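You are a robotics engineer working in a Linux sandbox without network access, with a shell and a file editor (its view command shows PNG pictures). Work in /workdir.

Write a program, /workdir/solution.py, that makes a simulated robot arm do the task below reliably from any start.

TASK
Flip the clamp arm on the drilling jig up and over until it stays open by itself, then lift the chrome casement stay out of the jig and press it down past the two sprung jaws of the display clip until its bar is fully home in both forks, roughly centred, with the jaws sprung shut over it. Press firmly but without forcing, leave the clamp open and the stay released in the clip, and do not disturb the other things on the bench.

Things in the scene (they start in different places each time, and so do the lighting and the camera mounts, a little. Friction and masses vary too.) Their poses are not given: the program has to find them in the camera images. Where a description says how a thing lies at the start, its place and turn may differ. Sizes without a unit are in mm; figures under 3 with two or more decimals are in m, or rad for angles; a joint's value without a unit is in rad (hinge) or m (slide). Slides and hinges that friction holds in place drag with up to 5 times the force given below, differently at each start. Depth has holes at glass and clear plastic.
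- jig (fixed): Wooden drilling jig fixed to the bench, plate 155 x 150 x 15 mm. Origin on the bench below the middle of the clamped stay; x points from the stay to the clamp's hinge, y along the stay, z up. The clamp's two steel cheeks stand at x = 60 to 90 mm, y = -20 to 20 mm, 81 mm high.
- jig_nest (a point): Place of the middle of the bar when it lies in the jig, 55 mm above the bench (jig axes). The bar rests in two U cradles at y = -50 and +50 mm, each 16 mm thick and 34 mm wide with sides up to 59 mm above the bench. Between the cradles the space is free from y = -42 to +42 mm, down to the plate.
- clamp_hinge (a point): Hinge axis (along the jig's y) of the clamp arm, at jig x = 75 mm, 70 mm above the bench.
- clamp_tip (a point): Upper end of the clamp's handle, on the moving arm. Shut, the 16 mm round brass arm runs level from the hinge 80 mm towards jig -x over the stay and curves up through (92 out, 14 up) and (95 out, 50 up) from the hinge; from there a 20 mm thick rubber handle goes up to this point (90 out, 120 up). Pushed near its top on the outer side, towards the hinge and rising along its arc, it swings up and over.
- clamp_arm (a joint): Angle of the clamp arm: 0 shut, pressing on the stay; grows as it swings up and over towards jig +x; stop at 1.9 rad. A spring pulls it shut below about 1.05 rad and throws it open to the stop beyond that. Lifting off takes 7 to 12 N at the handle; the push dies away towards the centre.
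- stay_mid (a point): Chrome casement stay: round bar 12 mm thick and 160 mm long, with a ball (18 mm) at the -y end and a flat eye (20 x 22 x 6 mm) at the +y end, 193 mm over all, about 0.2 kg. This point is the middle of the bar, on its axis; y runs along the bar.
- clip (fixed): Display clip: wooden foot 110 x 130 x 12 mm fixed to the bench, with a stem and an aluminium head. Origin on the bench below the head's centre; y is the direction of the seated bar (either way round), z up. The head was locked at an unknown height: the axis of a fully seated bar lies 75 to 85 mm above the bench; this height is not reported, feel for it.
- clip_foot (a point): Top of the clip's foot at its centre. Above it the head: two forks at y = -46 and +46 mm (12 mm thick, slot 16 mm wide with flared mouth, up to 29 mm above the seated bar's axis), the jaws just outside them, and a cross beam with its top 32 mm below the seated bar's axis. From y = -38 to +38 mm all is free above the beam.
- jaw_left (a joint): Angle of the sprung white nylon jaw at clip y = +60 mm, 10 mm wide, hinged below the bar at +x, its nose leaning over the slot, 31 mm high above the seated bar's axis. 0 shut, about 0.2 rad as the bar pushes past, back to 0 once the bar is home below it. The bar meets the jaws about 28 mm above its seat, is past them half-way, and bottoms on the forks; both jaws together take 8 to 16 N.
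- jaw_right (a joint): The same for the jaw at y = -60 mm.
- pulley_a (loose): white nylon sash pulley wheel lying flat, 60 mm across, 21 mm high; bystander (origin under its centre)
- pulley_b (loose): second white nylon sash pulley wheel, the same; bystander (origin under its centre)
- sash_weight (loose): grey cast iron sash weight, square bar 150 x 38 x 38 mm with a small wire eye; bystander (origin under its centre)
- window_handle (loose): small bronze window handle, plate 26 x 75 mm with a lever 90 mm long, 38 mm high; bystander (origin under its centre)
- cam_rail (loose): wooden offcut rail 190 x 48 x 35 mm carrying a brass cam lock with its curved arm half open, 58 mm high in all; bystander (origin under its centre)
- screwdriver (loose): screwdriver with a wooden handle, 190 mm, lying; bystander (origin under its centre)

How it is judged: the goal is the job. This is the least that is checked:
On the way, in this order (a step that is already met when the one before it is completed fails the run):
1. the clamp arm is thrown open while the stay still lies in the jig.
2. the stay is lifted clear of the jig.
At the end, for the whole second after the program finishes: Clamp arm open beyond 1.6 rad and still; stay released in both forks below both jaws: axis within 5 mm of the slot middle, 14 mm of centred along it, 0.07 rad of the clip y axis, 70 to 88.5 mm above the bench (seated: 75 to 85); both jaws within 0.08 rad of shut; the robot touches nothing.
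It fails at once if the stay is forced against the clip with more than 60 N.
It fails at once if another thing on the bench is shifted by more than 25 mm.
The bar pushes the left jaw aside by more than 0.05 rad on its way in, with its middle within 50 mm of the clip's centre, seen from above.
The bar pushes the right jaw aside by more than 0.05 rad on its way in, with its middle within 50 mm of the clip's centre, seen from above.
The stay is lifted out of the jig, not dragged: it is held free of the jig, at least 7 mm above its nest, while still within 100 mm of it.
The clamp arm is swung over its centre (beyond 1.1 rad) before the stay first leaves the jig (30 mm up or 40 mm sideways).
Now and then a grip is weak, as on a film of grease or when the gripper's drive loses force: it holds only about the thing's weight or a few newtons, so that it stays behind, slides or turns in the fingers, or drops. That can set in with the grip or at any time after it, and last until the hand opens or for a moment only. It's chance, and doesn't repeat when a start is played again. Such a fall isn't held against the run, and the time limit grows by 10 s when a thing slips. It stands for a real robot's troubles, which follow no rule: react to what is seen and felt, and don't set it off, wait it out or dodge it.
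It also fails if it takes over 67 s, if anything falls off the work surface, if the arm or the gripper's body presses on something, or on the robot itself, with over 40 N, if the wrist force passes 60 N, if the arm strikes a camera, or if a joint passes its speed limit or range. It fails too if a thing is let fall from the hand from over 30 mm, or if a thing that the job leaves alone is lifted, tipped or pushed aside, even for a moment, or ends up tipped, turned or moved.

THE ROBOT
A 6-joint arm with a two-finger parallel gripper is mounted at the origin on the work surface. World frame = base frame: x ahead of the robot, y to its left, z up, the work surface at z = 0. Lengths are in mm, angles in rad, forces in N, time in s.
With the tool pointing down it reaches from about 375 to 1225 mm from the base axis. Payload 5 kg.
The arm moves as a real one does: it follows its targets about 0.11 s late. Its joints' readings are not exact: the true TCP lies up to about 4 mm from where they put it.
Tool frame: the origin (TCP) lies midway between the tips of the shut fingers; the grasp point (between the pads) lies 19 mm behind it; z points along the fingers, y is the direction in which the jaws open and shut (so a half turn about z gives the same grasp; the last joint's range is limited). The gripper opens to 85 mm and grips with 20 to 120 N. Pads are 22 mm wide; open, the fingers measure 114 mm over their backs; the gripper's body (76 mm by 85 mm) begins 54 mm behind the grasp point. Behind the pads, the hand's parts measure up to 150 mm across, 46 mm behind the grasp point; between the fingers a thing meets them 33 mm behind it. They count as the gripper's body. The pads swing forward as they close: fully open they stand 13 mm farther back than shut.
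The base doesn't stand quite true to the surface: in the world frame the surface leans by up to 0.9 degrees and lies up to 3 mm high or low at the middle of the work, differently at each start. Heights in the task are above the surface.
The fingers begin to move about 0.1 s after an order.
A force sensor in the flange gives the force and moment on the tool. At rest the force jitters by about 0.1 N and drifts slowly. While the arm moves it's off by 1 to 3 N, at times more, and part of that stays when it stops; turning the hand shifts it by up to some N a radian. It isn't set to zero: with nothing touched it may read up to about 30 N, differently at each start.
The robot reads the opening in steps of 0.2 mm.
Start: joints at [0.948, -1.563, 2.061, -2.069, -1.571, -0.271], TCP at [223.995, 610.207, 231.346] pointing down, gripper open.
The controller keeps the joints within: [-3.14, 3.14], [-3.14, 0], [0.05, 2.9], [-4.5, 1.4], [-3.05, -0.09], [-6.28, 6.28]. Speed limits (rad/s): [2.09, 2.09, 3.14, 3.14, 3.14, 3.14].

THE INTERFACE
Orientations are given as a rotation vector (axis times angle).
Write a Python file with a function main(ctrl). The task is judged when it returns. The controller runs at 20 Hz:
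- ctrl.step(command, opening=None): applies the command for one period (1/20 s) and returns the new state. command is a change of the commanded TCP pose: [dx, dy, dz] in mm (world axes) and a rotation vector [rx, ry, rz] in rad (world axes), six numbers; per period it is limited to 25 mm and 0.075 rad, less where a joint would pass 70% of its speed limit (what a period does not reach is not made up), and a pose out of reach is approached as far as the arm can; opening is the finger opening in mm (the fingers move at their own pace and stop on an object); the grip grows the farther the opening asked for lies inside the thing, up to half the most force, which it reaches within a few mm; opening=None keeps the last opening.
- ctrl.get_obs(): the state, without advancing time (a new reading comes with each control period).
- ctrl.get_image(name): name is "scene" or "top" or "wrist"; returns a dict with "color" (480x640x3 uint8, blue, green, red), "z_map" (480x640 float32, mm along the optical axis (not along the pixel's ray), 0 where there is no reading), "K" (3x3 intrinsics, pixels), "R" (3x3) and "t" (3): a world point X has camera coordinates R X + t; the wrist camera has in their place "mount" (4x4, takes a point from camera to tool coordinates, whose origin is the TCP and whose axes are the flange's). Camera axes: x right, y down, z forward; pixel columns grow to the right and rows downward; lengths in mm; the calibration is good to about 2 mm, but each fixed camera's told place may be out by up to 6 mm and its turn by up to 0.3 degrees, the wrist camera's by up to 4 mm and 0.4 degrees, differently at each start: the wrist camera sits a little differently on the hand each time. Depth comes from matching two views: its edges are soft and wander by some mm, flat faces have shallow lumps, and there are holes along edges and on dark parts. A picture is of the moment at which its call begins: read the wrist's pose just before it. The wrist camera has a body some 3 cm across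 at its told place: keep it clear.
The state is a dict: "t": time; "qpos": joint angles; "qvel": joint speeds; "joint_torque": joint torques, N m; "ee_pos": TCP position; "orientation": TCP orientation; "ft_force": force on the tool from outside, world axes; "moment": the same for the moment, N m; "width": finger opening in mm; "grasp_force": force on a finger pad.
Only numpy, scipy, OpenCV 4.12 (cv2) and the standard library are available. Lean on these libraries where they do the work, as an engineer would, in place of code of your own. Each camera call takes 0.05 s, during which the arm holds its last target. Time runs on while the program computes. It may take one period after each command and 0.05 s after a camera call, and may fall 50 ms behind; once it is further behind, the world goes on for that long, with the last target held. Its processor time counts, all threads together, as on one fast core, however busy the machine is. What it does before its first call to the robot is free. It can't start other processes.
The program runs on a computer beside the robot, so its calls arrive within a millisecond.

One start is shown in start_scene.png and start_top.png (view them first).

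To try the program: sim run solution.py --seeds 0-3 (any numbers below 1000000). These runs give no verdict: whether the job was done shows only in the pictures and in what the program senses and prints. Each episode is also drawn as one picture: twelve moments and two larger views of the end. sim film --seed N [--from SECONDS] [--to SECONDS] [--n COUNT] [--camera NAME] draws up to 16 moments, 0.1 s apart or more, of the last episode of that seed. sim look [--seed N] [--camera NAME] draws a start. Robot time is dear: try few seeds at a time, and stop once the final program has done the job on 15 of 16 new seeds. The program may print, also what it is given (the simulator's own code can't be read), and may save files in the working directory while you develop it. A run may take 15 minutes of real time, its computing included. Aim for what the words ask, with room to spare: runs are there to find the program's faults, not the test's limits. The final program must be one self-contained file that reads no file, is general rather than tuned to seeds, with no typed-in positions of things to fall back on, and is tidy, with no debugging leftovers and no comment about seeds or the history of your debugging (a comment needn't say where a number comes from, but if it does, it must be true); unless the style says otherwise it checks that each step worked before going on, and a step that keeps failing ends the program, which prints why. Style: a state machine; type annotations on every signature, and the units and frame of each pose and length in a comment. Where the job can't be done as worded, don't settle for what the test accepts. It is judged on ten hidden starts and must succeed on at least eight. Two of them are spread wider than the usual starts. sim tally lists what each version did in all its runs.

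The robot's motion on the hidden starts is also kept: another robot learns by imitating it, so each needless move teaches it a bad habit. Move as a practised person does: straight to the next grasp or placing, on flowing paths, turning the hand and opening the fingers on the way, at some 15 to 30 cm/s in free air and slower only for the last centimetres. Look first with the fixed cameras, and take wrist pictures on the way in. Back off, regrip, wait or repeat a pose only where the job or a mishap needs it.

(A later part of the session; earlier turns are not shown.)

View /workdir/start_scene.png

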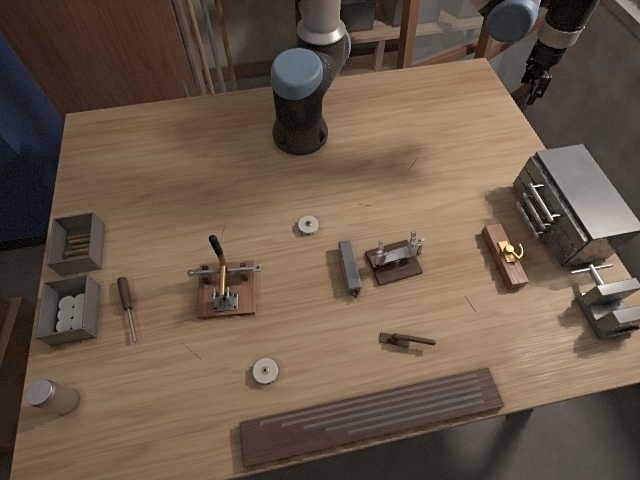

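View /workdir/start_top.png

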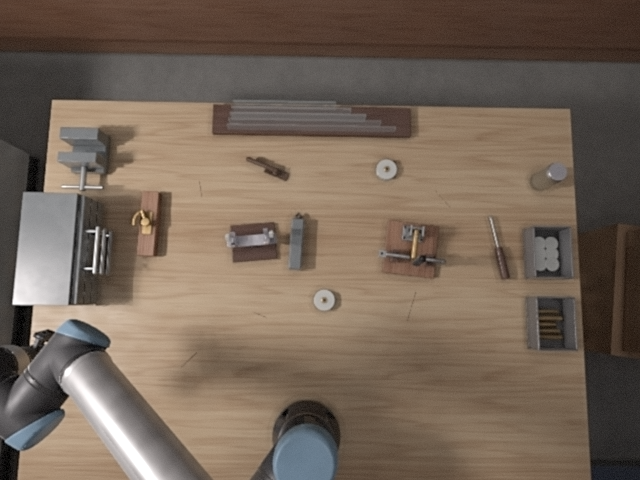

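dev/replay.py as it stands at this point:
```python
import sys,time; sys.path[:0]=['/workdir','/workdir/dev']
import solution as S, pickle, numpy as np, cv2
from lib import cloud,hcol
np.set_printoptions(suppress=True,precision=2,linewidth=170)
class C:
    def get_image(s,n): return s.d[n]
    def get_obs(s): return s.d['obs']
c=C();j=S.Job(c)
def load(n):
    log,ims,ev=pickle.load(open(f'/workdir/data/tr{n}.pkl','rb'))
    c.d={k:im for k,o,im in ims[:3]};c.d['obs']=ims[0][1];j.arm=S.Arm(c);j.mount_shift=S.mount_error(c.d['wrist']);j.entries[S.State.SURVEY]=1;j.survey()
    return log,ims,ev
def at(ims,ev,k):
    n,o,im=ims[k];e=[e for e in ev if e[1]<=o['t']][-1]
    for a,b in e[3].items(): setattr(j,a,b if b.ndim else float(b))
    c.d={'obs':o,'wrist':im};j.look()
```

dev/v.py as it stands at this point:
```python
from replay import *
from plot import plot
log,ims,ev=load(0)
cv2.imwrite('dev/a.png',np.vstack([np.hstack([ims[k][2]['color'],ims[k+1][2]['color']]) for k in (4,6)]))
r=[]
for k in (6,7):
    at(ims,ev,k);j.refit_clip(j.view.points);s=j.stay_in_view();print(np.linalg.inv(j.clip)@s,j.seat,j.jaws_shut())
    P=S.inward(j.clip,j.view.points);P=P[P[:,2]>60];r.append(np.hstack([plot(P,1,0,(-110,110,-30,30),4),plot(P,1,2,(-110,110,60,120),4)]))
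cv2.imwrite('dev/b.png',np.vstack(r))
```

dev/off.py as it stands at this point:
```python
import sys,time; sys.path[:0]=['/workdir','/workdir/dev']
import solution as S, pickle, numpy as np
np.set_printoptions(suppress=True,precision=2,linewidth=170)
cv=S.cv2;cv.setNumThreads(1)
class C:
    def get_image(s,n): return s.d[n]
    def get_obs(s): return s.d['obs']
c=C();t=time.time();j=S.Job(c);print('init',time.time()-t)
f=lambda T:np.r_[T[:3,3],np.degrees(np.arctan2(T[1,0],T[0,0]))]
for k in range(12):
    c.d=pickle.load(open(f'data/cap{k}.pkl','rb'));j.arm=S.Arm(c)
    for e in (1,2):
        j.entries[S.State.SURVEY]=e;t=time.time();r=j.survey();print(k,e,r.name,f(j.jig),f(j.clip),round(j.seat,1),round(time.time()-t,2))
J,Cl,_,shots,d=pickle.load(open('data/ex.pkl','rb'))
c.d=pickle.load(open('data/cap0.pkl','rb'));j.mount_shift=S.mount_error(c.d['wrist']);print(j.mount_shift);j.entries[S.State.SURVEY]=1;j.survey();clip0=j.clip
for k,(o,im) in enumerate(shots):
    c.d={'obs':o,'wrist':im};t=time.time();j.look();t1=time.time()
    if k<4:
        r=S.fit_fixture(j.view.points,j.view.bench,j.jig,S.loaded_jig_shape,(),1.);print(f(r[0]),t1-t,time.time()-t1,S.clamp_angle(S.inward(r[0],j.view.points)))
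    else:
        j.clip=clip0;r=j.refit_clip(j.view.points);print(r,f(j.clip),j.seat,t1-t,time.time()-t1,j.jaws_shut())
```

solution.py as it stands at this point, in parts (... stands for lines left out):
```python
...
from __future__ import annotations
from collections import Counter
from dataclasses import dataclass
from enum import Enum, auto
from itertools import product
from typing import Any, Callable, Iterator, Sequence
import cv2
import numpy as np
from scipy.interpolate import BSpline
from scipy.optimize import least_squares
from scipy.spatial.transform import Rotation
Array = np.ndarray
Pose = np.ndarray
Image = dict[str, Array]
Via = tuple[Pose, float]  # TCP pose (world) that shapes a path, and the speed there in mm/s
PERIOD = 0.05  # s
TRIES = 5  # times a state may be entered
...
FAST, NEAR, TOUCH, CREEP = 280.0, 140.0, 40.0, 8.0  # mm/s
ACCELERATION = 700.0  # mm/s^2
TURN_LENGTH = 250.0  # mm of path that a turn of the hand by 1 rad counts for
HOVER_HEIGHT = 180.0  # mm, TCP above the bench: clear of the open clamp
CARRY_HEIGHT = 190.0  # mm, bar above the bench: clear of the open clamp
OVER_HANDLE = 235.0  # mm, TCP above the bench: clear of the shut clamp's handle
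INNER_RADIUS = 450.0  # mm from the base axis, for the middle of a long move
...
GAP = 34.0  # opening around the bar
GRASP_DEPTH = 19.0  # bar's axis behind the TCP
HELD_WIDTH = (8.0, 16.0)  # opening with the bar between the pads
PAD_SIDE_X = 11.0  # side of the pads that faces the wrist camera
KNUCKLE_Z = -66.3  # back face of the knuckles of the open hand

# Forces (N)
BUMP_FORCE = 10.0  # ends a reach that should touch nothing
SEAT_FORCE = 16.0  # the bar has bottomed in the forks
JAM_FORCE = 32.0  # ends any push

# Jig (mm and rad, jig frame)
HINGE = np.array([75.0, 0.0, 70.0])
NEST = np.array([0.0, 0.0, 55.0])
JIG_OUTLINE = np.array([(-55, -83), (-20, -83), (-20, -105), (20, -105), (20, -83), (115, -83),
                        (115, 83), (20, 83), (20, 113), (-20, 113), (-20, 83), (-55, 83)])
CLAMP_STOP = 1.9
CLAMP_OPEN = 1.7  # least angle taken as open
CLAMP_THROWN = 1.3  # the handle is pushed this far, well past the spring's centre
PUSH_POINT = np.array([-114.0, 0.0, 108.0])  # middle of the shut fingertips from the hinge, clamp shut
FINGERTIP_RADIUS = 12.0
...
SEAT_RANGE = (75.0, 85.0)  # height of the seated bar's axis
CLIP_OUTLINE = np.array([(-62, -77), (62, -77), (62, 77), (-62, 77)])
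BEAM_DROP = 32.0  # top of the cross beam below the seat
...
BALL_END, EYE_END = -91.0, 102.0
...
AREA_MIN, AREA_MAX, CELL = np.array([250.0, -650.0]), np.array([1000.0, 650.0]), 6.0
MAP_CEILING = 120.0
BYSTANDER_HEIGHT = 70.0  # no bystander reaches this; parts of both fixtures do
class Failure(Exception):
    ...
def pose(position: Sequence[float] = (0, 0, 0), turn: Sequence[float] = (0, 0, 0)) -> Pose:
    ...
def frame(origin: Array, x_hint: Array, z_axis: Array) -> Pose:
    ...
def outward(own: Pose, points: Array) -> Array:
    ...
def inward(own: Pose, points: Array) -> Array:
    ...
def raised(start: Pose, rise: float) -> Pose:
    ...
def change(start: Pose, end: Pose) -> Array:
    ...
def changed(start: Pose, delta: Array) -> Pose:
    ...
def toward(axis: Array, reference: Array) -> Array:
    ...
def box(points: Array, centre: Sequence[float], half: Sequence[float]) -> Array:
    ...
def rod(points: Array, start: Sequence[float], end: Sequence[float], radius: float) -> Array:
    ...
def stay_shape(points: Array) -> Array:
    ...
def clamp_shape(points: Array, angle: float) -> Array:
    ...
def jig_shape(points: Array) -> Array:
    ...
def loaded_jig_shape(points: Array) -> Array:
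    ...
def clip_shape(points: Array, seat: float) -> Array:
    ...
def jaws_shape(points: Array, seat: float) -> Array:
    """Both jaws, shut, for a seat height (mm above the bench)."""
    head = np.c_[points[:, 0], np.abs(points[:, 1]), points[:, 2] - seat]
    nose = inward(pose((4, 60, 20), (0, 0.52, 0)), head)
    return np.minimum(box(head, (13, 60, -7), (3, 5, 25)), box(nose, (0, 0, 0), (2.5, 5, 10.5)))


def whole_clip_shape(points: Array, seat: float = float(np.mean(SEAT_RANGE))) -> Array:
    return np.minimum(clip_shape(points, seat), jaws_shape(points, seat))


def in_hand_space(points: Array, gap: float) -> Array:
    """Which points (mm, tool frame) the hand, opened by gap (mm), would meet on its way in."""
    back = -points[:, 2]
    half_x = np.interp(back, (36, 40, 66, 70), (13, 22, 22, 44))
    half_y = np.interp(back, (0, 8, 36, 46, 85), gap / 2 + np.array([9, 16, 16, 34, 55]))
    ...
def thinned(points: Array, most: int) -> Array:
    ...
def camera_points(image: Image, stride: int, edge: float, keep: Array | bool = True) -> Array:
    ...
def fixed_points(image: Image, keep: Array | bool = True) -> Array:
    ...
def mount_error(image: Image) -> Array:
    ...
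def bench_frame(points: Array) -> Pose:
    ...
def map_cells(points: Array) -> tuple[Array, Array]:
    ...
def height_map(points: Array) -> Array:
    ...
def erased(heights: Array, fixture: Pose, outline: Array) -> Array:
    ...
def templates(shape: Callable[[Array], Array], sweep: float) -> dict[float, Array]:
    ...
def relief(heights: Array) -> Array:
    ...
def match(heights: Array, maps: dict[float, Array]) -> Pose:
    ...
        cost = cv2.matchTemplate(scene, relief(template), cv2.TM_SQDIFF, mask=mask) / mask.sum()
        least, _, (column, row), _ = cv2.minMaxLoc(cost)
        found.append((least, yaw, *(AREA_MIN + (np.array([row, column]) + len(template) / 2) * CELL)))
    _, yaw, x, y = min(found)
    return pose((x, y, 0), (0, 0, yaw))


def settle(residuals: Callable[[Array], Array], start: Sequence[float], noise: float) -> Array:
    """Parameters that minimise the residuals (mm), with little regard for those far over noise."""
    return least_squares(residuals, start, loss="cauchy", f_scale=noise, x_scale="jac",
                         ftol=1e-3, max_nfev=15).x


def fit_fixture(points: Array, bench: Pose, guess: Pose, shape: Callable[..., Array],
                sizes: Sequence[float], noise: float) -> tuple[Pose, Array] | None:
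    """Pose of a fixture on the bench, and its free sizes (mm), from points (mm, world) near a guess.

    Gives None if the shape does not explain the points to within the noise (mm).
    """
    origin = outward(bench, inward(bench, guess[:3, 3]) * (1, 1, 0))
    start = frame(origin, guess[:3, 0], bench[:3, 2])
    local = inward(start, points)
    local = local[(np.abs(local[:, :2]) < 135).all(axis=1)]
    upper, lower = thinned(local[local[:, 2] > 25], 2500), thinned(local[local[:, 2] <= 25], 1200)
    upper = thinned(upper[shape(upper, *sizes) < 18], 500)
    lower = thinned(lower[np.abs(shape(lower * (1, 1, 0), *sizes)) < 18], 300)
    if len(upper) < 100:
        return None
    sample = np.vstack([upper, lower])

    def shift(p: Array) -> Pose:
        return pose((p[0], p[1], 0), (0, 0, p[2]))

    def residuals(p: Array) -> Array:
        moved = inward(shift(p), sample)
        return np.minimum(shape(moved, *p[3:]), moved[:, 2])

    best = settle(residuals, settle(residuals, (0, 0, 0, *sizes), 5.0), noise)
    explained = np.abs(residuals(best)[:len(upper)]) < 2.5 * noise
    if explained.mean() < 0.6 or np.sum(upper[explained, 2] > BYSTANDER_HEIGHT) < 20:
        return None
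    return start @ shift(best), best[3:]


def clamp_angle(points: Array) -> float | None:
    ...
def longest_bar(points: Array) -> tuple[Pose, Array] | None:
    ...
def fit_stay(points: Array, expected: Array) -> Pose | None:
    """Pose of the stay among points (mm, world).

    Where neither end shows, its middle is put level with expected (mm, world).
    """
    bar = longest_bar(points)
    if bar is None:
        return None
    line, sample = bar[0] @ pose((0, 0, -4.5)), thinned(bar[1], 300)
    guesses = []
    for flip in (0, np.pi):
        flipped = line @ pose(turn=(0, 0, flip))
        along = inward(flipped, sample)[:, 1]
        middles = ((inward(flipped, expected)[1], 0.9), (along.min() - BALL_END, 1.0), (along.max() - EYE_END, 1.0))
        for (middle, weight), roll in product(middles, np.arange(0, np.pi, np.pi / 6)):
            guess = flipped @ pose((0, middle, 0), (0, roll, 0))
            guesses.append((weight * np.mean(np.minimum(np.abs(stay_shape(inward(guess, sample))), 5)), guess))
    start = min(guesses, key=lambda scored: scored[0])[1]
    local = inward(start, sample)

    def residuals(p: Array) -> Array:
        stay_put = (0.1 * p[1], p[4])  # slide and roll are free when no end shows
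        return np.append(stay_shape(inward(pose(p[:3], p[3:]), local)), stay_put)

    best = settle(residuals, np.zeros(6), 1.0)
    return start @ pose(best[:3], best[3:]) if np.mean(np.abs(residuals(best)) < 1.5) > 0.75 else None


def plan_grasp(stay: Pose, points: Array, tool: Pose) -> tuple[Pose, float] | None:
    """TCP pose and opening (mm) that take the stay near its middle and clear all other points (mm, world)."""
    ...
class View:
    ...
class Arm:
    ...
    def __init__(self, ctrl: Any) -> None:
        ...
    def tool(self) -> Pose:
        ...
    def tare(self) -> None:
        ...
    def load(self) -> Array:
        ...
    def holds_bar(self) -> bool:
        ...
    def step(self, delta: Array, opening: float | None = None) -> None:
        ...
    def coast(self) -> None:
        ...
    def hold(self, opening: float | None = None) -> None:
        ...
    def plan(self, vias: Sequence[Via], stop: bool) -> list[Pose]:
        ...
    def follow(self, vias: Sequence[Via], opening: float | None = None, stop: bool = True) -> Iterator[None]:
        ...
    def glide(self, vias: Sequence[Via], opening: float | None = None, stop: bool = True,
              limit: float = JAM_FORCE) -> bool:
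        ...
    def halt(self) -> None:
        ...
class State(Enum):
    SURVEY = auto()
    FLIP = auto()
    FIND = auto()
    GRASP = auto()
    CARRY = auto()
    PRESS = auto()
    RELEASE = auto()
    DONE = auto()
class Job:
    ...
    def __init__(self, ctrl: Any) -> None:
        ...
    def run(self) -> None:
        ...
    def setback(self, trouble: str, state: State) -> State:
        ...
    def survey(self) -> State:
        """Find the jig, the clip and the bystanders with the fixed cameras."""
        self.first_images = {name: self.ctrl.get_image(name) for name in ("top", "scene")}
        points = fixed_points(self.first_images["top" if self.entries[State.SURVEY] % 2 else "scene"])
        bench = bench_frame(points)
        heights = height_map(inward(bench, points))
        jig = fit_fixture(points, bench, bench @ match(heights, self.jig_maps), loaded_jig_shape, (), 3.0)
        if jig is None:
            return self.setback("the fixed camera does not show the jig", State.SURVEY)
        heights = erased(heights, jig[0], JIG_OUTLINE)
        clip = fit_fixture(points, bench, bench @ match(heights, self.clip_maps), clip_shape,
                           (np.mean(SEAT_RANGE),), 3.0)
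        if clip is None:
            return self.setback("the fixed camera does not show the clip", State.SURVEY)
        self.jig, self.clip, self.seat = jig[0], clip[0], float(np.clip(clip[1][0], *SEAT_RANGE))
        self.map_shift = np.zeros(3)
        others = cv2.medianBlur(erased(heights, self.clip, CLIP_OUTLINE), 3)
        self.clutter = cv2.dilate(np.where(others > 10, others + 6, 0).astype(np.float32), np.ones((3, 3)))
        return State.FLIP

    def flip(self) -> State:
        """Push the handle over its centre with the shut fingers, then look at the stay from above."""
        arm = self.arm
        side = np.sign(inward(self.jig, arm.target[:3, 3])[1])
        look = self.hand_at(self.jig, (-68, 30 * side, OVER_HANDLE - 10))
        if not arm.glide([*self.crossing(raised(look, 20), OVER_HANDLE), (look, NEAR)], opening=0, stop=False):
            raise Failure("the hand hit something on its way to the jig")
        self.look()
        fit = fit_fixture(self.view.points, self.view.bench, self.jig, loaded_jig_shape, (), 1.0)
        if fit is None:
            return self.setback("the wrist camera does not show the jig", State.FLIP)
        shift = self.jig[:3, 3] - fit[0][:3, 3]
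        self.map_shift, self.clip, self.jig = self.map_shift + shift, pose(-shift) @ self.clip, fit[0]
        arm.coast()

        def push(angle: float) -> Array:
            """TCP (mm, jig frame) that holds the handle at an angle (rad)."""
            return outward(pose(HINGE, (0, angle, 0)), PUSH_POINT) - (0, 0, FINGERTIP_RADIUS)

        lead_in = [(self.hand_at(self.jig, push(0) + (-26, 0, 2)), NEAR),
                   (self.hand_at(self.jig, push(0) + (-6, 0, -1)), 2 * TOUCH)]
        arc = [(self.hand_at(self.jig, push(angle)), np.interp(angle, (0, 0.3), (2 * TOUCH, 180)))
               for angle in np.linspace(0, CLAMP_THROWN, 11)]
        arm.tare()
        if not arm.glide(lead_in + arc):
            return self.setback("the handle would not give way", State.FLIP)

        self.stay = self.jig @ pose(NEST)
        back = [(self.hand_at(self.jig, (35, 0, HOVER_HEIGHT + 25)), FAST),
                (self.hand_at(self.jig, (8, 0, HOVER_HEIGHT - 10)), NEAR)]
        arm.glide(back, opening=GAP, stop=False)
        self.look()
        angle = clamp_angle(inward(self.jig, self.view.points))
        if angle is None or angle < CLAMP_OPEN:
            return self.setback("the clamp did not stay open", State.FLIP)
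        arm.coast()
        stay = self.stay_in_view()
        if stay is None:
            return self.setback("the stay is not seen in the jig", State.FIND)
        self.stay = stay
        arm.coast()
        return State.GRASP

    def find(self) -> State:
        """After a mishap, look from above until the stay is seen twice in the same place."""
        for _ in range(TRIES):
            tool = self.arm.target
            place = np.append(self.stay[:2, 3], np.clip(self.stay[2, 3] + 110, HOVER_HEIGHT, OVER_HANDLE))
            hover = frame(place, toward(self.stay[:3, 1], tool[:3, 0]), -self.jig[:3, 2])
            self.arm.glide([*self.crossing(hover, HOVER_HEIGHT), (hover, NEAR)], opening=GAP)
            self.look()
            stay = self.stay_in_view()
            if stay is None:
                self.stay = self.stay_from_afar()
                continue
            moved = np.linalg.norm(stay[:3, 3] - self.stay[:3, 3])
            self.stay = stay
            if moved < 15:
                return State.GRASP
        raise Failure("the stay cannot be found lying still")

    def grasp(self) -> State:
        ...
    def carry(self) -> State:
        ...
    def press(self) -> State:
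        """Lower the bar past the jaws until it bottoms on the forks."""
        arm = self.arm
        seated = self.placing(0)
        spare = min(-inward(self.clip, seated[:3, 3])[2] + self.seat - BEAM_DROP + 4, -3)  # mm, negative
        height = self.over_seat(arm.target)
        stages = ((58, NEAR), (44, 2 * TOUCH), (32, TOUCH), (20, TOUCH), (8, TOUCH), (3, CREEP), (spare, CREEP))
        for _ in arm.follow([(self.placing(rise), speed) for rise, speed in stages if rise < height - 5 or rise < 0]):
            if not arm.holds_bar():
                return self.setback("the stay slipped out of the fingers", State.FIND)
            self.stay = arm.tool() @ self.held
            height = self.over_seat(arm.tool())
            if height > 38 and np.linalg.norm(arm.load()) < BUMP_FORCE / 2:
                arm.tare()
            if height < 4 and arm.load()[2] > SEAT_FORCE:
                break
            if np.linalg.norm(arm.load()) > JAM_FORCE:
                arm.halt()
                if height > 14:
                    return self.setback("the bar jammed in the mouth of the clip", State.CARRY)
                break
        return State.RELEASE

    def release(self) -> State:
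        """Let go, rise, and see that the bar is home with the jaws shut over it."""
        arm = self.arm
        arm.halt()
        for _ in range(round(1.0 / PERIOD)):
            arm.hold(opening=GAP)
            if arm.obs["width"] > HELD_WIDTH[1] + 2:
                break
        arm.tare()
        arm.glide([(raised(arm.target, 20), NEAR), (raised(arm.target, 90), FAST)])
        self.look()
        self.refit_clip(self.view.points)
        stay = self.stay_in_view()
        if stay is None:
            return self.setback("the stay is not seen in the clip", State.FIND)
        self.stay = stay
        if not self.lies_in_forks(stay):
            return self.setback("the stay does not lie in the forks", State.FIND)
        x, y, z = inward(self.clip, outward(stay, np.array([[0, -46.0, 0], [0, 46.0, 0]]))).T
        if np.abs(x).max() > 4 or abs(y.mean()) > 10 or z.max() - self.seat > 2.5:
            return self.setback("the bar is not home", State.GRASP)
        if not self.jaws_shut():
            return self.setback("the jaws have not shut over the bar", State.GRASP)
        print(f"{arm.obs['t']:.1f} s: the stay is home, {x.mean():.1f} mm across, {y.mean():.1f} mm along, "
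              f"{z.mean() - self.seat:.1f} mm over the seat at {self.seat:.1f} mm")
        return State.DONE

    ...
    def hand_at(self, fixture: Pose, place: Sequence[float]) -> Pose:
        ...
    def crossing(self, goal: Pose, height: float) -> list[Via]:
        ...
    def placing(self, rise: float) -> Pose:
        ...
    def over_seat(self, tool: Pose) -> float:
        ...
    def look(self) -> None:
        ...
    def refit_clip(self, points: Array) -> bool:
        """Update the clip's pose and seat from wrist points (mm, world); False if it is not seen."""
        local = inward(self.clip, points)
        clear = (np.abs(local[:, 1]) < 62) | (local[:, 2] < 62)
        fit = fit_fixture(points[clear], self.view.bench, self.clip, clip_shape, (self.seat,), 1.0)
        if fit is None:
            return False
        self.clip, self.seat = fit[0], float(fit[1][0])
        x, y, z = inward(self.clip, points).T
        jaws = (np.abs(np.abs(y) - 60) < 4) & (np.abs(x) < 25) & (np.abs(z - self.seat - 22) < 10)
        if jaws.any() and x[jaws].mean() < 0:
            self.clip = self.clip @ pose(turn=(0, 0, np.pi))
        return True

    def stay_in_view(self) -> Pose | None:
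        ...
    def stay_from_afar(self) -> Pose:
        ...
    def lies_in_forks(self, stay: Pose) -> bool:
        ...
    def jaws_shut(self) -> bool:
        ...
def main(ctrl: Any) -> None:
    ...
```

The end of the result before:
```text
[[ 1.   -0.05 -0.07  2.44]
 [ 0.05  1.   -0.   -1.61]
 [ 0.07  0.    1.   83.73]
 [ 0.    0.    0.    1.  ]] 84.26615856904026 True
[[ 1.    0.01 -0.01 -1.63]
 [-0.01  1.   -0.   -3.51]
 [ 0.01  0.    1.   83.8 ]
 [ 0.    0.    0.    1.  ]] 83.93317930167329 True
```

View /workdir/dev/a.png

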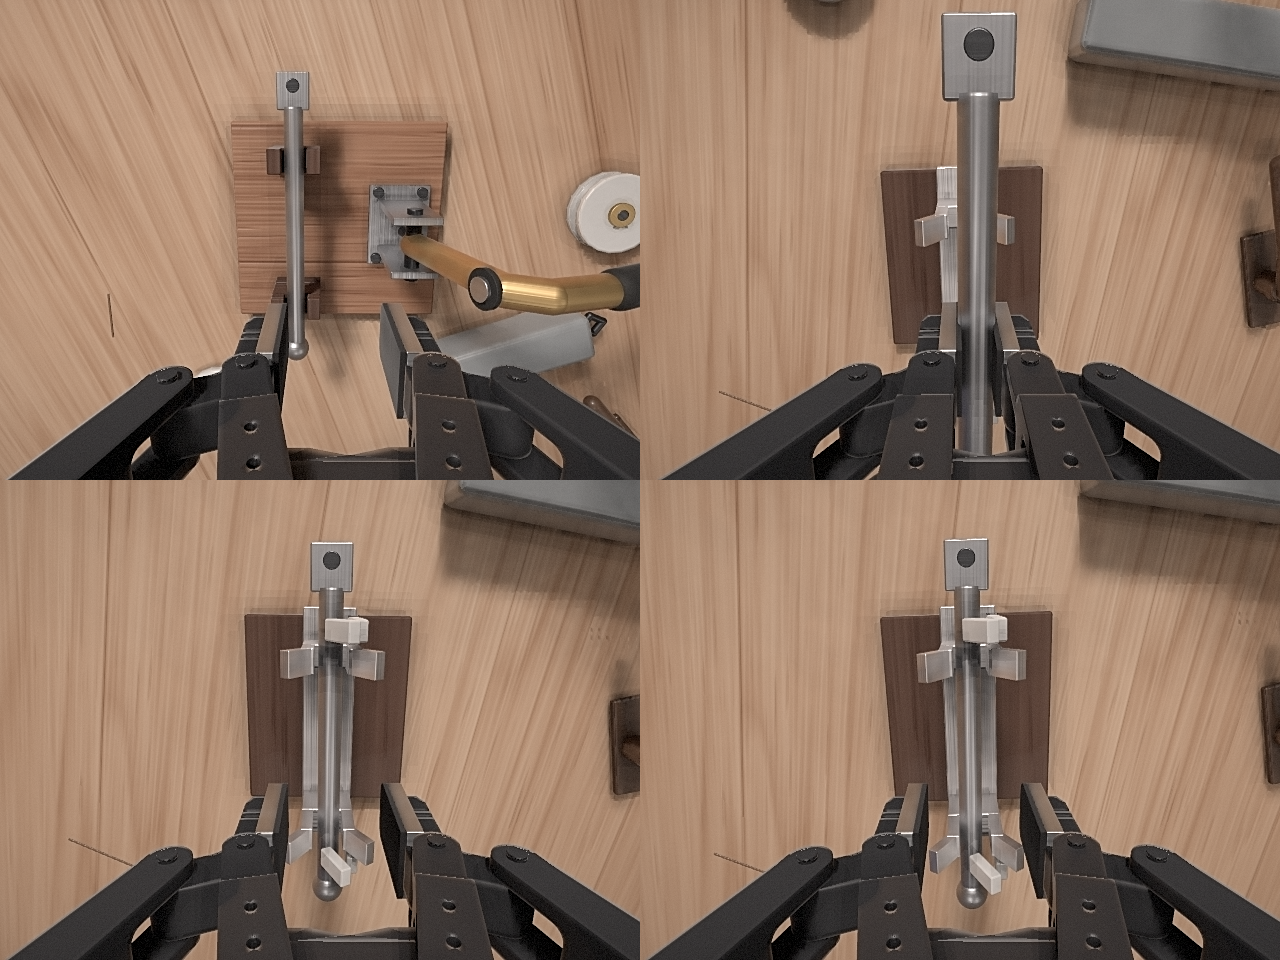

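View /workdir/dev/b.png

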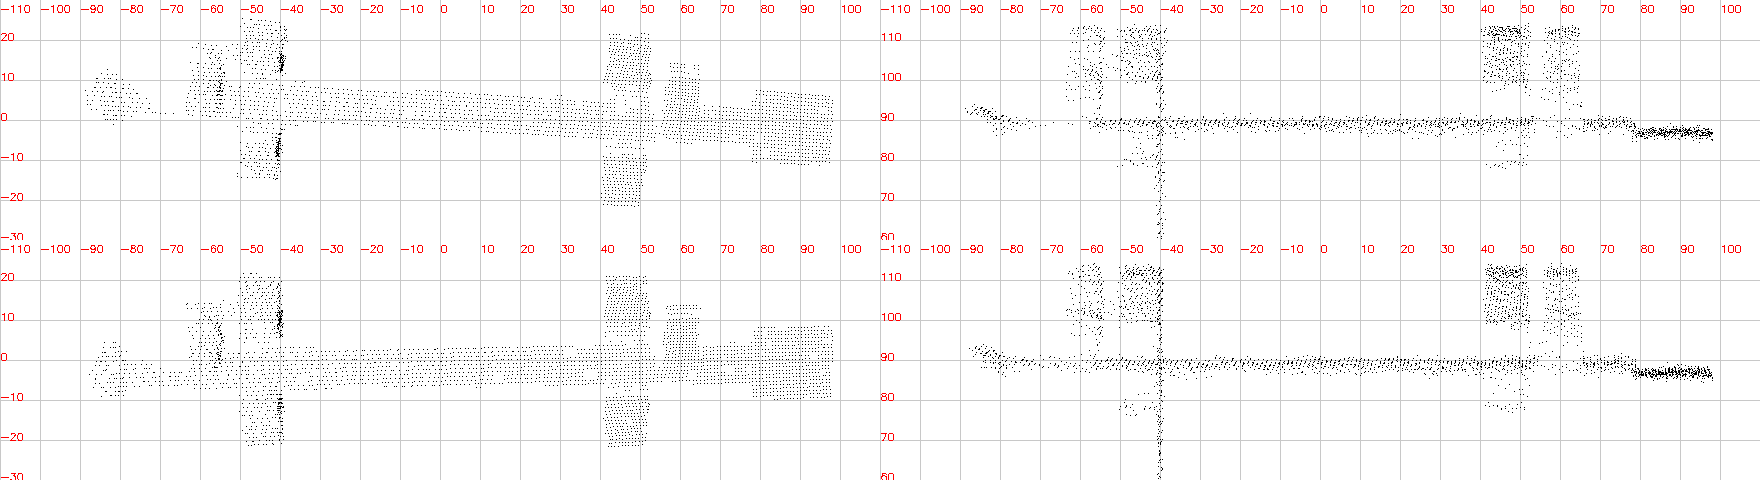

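```bash
cd /workdir; python3 - <<'E'
s=open('solution.py').read()
def rep(a,b):
    global s
    assert s.count(a)==1,a
    s=s.replace(a,b)
rep('''def whole_clip_shape(points: Array, seat: float = float(np.mean(SEAT_RANGE))) -> Array:
    return np.minimum(clip_shape(points, seat), jaws_shape(points, seat))
''','''def whole_clip_shape(points: Array, seat: float = float(np.mean(SEAT_RANGE))) -> Array:
    """The clip with jaws on both sides of the slot, so that it fits either way round."""
    return np.minimum(clip_shape(points, seat), jaws_shape(np.abs(points), seat))
''')
rep('match(heights, self.clip_maps), clip_shape,','match(heights, self.clip_maps), whole_clip_shape,')
rep('''        local = inward(self.clip, points)
        clear = (np.abs(local[:, 1]) < 62) | (local[:, 2] < 62)
        fit = fit_fixture(points[clear], self.view.bench, self.clip, clip_shape, (self.seat,), 1.0)
''','''        fit = fit_fixture(points, self.view.bench, self.clip, whole_clip_shape, (self.seat,), 1.0)
''')
rep('''        self.refit_clip(self.view.points)
        stay = self.stay_in_view()
''','''        stay = self.stay_in_view()
''')
rep('''        self.stay = stay
        if not self.lies_in_forks(stay):
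''','''        self.stay = stay
        self.refit_clip(self.view.points[stay_shape(inward(stay, self.view.points)) > 3])
        if not self.lies_in_forks(stay):
''')
rep('''loss="cauchy", f_scale=noise, x_scale="jac",
                         ftol=1e-3, max_nfev=15).x''','''loss="cauchy", f_scale=noise, x_scale=scale,
                         ftol=1e-4, max_nfev=15).x''')
rep('''def settle(residuals: Callable[[Array], Array], start: Sequence[float], noise: float)''','''def settle(residuals: Callable[[Array], Array], start: Sequence[float], scale: Sequence[float], noise: float)''')
rep('''    best = settle(residuals, settle(residuals, (0, 0, 0, *sizes), 5.0), noise)''','''    scale = (1, 1, 0.02, *np.ones(len(sizes)))
    best = settle(residuals, settle(residuals, (0, 0, 0, *sizes), scale, 4.0), scale, noise)''')
rep('settle(residuals, np.zeros(6), 1.0)','settle(residuals, np.zeros(6), (1, 1, 1, 0.02, 0.1, 0.02), 1.0)')
rep('''        look = self.hand_at(self.jig, (-68, 30 * side, OVER_HANDLE - 10))
        if not arm.glide([*self.crossing(raised(look, 20), OVER_HANDLE), (look, NEAR)], opening=0, stop=False):
''','''        beside = self.hand_at(self.jig, (-76, 95 * side, OVER_HANDLE))
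        look = self.hand_at(self.jig, (-76, 45 * side, OVER_HANDLE - 30))
        if not arm.glide([*self.crossing(beside, OVER_HANDLE), (beside, FAST), (look, NEAR)], opening=0, stop=False):
''')
rep('push(0) + (-26, 0, 2)','push(0) + (-32, 0, 2)')
rep('''(35, 0, HOVER_HEIGHT + 25)), FAST),
                (self.hand_at(self.jig, (8, 0, HOVER_HEIGHT - 10)), NEAR)]''','''(45, 0, HOVER_HEIGHT + 22)), FAST),
                (self.hand_at(self.jig, (20, 0, HOVER_HEIGHT - 8)), NEAR)]''')
rep('''((58, NEAR), (44, 2 * TOUCH), (32, TOUCH), (20, TOUCH), (8, TOUCH), (3, CREEP), (spare, CREEP))''','''((58, NEAR), (44, 80), (32, 35), (20, 30), (10, 25), (4, 12), (1, CREEP), (spare, CREEP))''')
rep('''if height < 4 and arm''','''if height < 8 and arm''')
rep('JAM_FORCE = 32.0','JAM_FORCE = 36.0')
open('solution.py','w').write(s)
E
cat > dev/v.py <<'E'
from replay import *
log,ims,ev=load(0)
f=lambda T:np.r_[T[:3,3],np.degrees(np.arctan2(T[1,0],T[0,0]))]
rng=np.random.default_rng(0)
for k in (5,6,7):
    at(ims,ev,k);P=j.view.points;base=j.clip
    if k>5: P=P[S.stay_shape(S.inward(j.stay_in_view(),P))>3]
    else: P=P[P[:,2]<130]
    R=[]
    for n in range(12):
        j.clip=base@S.pose((*rng.uniform(-10,10,2),0),(0,0,rng.uniform(-.07,.07)));j.seat=80;t=time.time();ok=j.refit_clip(P);R.append([*f(j.clip),j.seat,ok,time.time()-t])
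    print(k,np.mean(R,0),np.ptp(R,axis=0))
E
OMP_NUM_THREADS=1 python3 dev/v.py;OMP_NUM_THREADS=1 python3 dev/off.py | tail -36
```

```text
5 [ 498.08 -151.06    2.92   10.     87.84    1.      0.05] [1.43 0.56 0.01 1.76 9.71 0.   0.02]
6 [ 497.64 -151.26    2.79    9.31   90.37    1.      0.06] [0.5  0.09 0.   0.26 9.68 0.   0.03]
7 [ 497.51 -151.3     2.82    8.98   92.57    1.      0.06] [0.74 0.2  0.   0.5  9.63 0.   0.03]
init 2.683367967605591
0 1 FLIP [514.04 167.69  10.8  -19.35] [ 503.31 -144.64    7.92    7.54] 83.1 0.34
0 2 FLIP [503.15 166.81  10.69 -19.86] [ 492.3  -145.34    7.01    8.59] 83.2 0.35
1 1 FLIP [ 577.25 -236.13   -0.12    2.52] [589.69  88.48   0.39 164.94] 78.2 0.45
1 2 FLIP [ 575.69 -232.55   -4.06    3.45] [590.2   93.07  -2.95 167.38] 79.0 0.33
2 1 FLIP [567.32 155.32   3.39 -16.28] [ 482.08 -288.71   -1.54  161.22] 78.6 0.32
2 2 FLIP [556.6  162.15   0.39 -16.68] [ 472.8  -280.89   -6.12  162.5 ] 78.9 0.36
3 1 FLIP [543.22 135.81  -3.58 -18.22] [ 656.32 -126.77   -4.46  170.39] 77.9 0.35
3 2 FLIP [535.29 131.98   8.24 -17.2 ] [ 649.87 -128.72    7.7   167.73] 79.4 0.33
4 1 FLIP [ 451.82 -126.55    0.98   19.72] [532.44 317.51   1.09 176.16] 78.7 0.31
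4 2 FLIP [ 461.71 -136.31   -1.27   18.29] [539.62 306.68  -2.05 174.93] 78.2 0.32
5 1 FLIP [ 452.97 -147.6    -6.85   -9.41] [564.01 172.68  -2.9  165.51] 77.7 0.27
5 2 FLIP [ 450.31 -151.17    0.02   -8.94] [562.93 166.63   2.88 162.73] 78.7 0.34
6 1 FLIP [ 553.85 -124.19   -1.5   -10.49] [557.29 243.26   2.77  11.66] 77.1 0.29
6 2 FLIP [ 545.54 -117.78    3.2   -11.49] [552.12 248.95   7.91  12.28] 77.5 0.28
7 1 FLIP [476.49 263.61   1.89  -5.03] [ 458.84 -156.06    1.97  173.99] 75.0 0.33
7 2 FLIP [478.1  264.18   7.42  -5.24] [ 464.36 -152.53    5.49  172.93] 75.0 0.29
8 1 FLIP [429.26 216.08   6.5   11.74] [ 624.93 -267.93    6.58  174.3 ] 75.2 0.34
8 2 FLIP [432.07 216.57  -5.09  11.58] [ 632.51 -266.5    -3.58  174.51] 76.4 0.32
9 1 FLIP [462.33 -68.61  -1.57   9.89] [535.02 122.68  -3.27  16.54] 75.0 0.32
9 2 FLIP [448.93 -68.09  -0.08  11.16] [522.37 124.23  -0.88  16.49] 75.0 0.32
10 1 FLIP [592.58 258.8   -1.98 -20.67] [ 382.66 -257.77    0.39  165.58] 82.0 0.31
10 2 FLIP [591.25 255.84  -9.42 -18.73] [ 380.51 -263.52   -6.99  165.92] 81.5 0.33
11 1 FLIP [568.18 174.76   1.66 -15.09] [ 505.58 -204.47   -1.16   14.61] 80.2 0.32
11 2 FLIP [568.56 178.75   2.58 -13.38] [ 508.25 -198.67   -0.22   12.67] 81.1 0.33
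[-1.55  0.62 -0.84]
[509.21 163.35   5.67 -19.44] 0.011972665786743164 0.04972958564758301 0.0
[509.4  163.37   5.42 -19.13] 0.012986898422241211 0.041174888610839844 0.0
[509.78 163.43   5.44 -19.36] 0.011480569839477539 0.04428434371948242 0.0
[509.21 163.3    5.43 -19.35] 0.011780261993408203 0.0442049503326416 0.0
True [ 496.81 -151.72    3.11    8.88] 83.79199185936152 0.011838912963867188 0.043120622634887695 True
True [ 497.18 -151.1     3.04    8.83] 83.7901963260532 0.011505842208862305 0.03821611404418945 True
True [ 497.6  -151.09    3.01    9.07] 83.85693268920392 0.012108564376831055 0.040726423263549805 True
True [ 496.94 -151.02    2.66    9.19] 83.79539467906353 0.011757373809814453 0.04910087585449219 True
True [ 497.19 -151.04    2.34    9.26] 83.82008557374296 0.012094497680664062 0.03776216506958008 True
True [ 499.75 -150.58    3.12   11.76] 83.87554927261078 0.01128697395324707 0.04326605796813965 True
```

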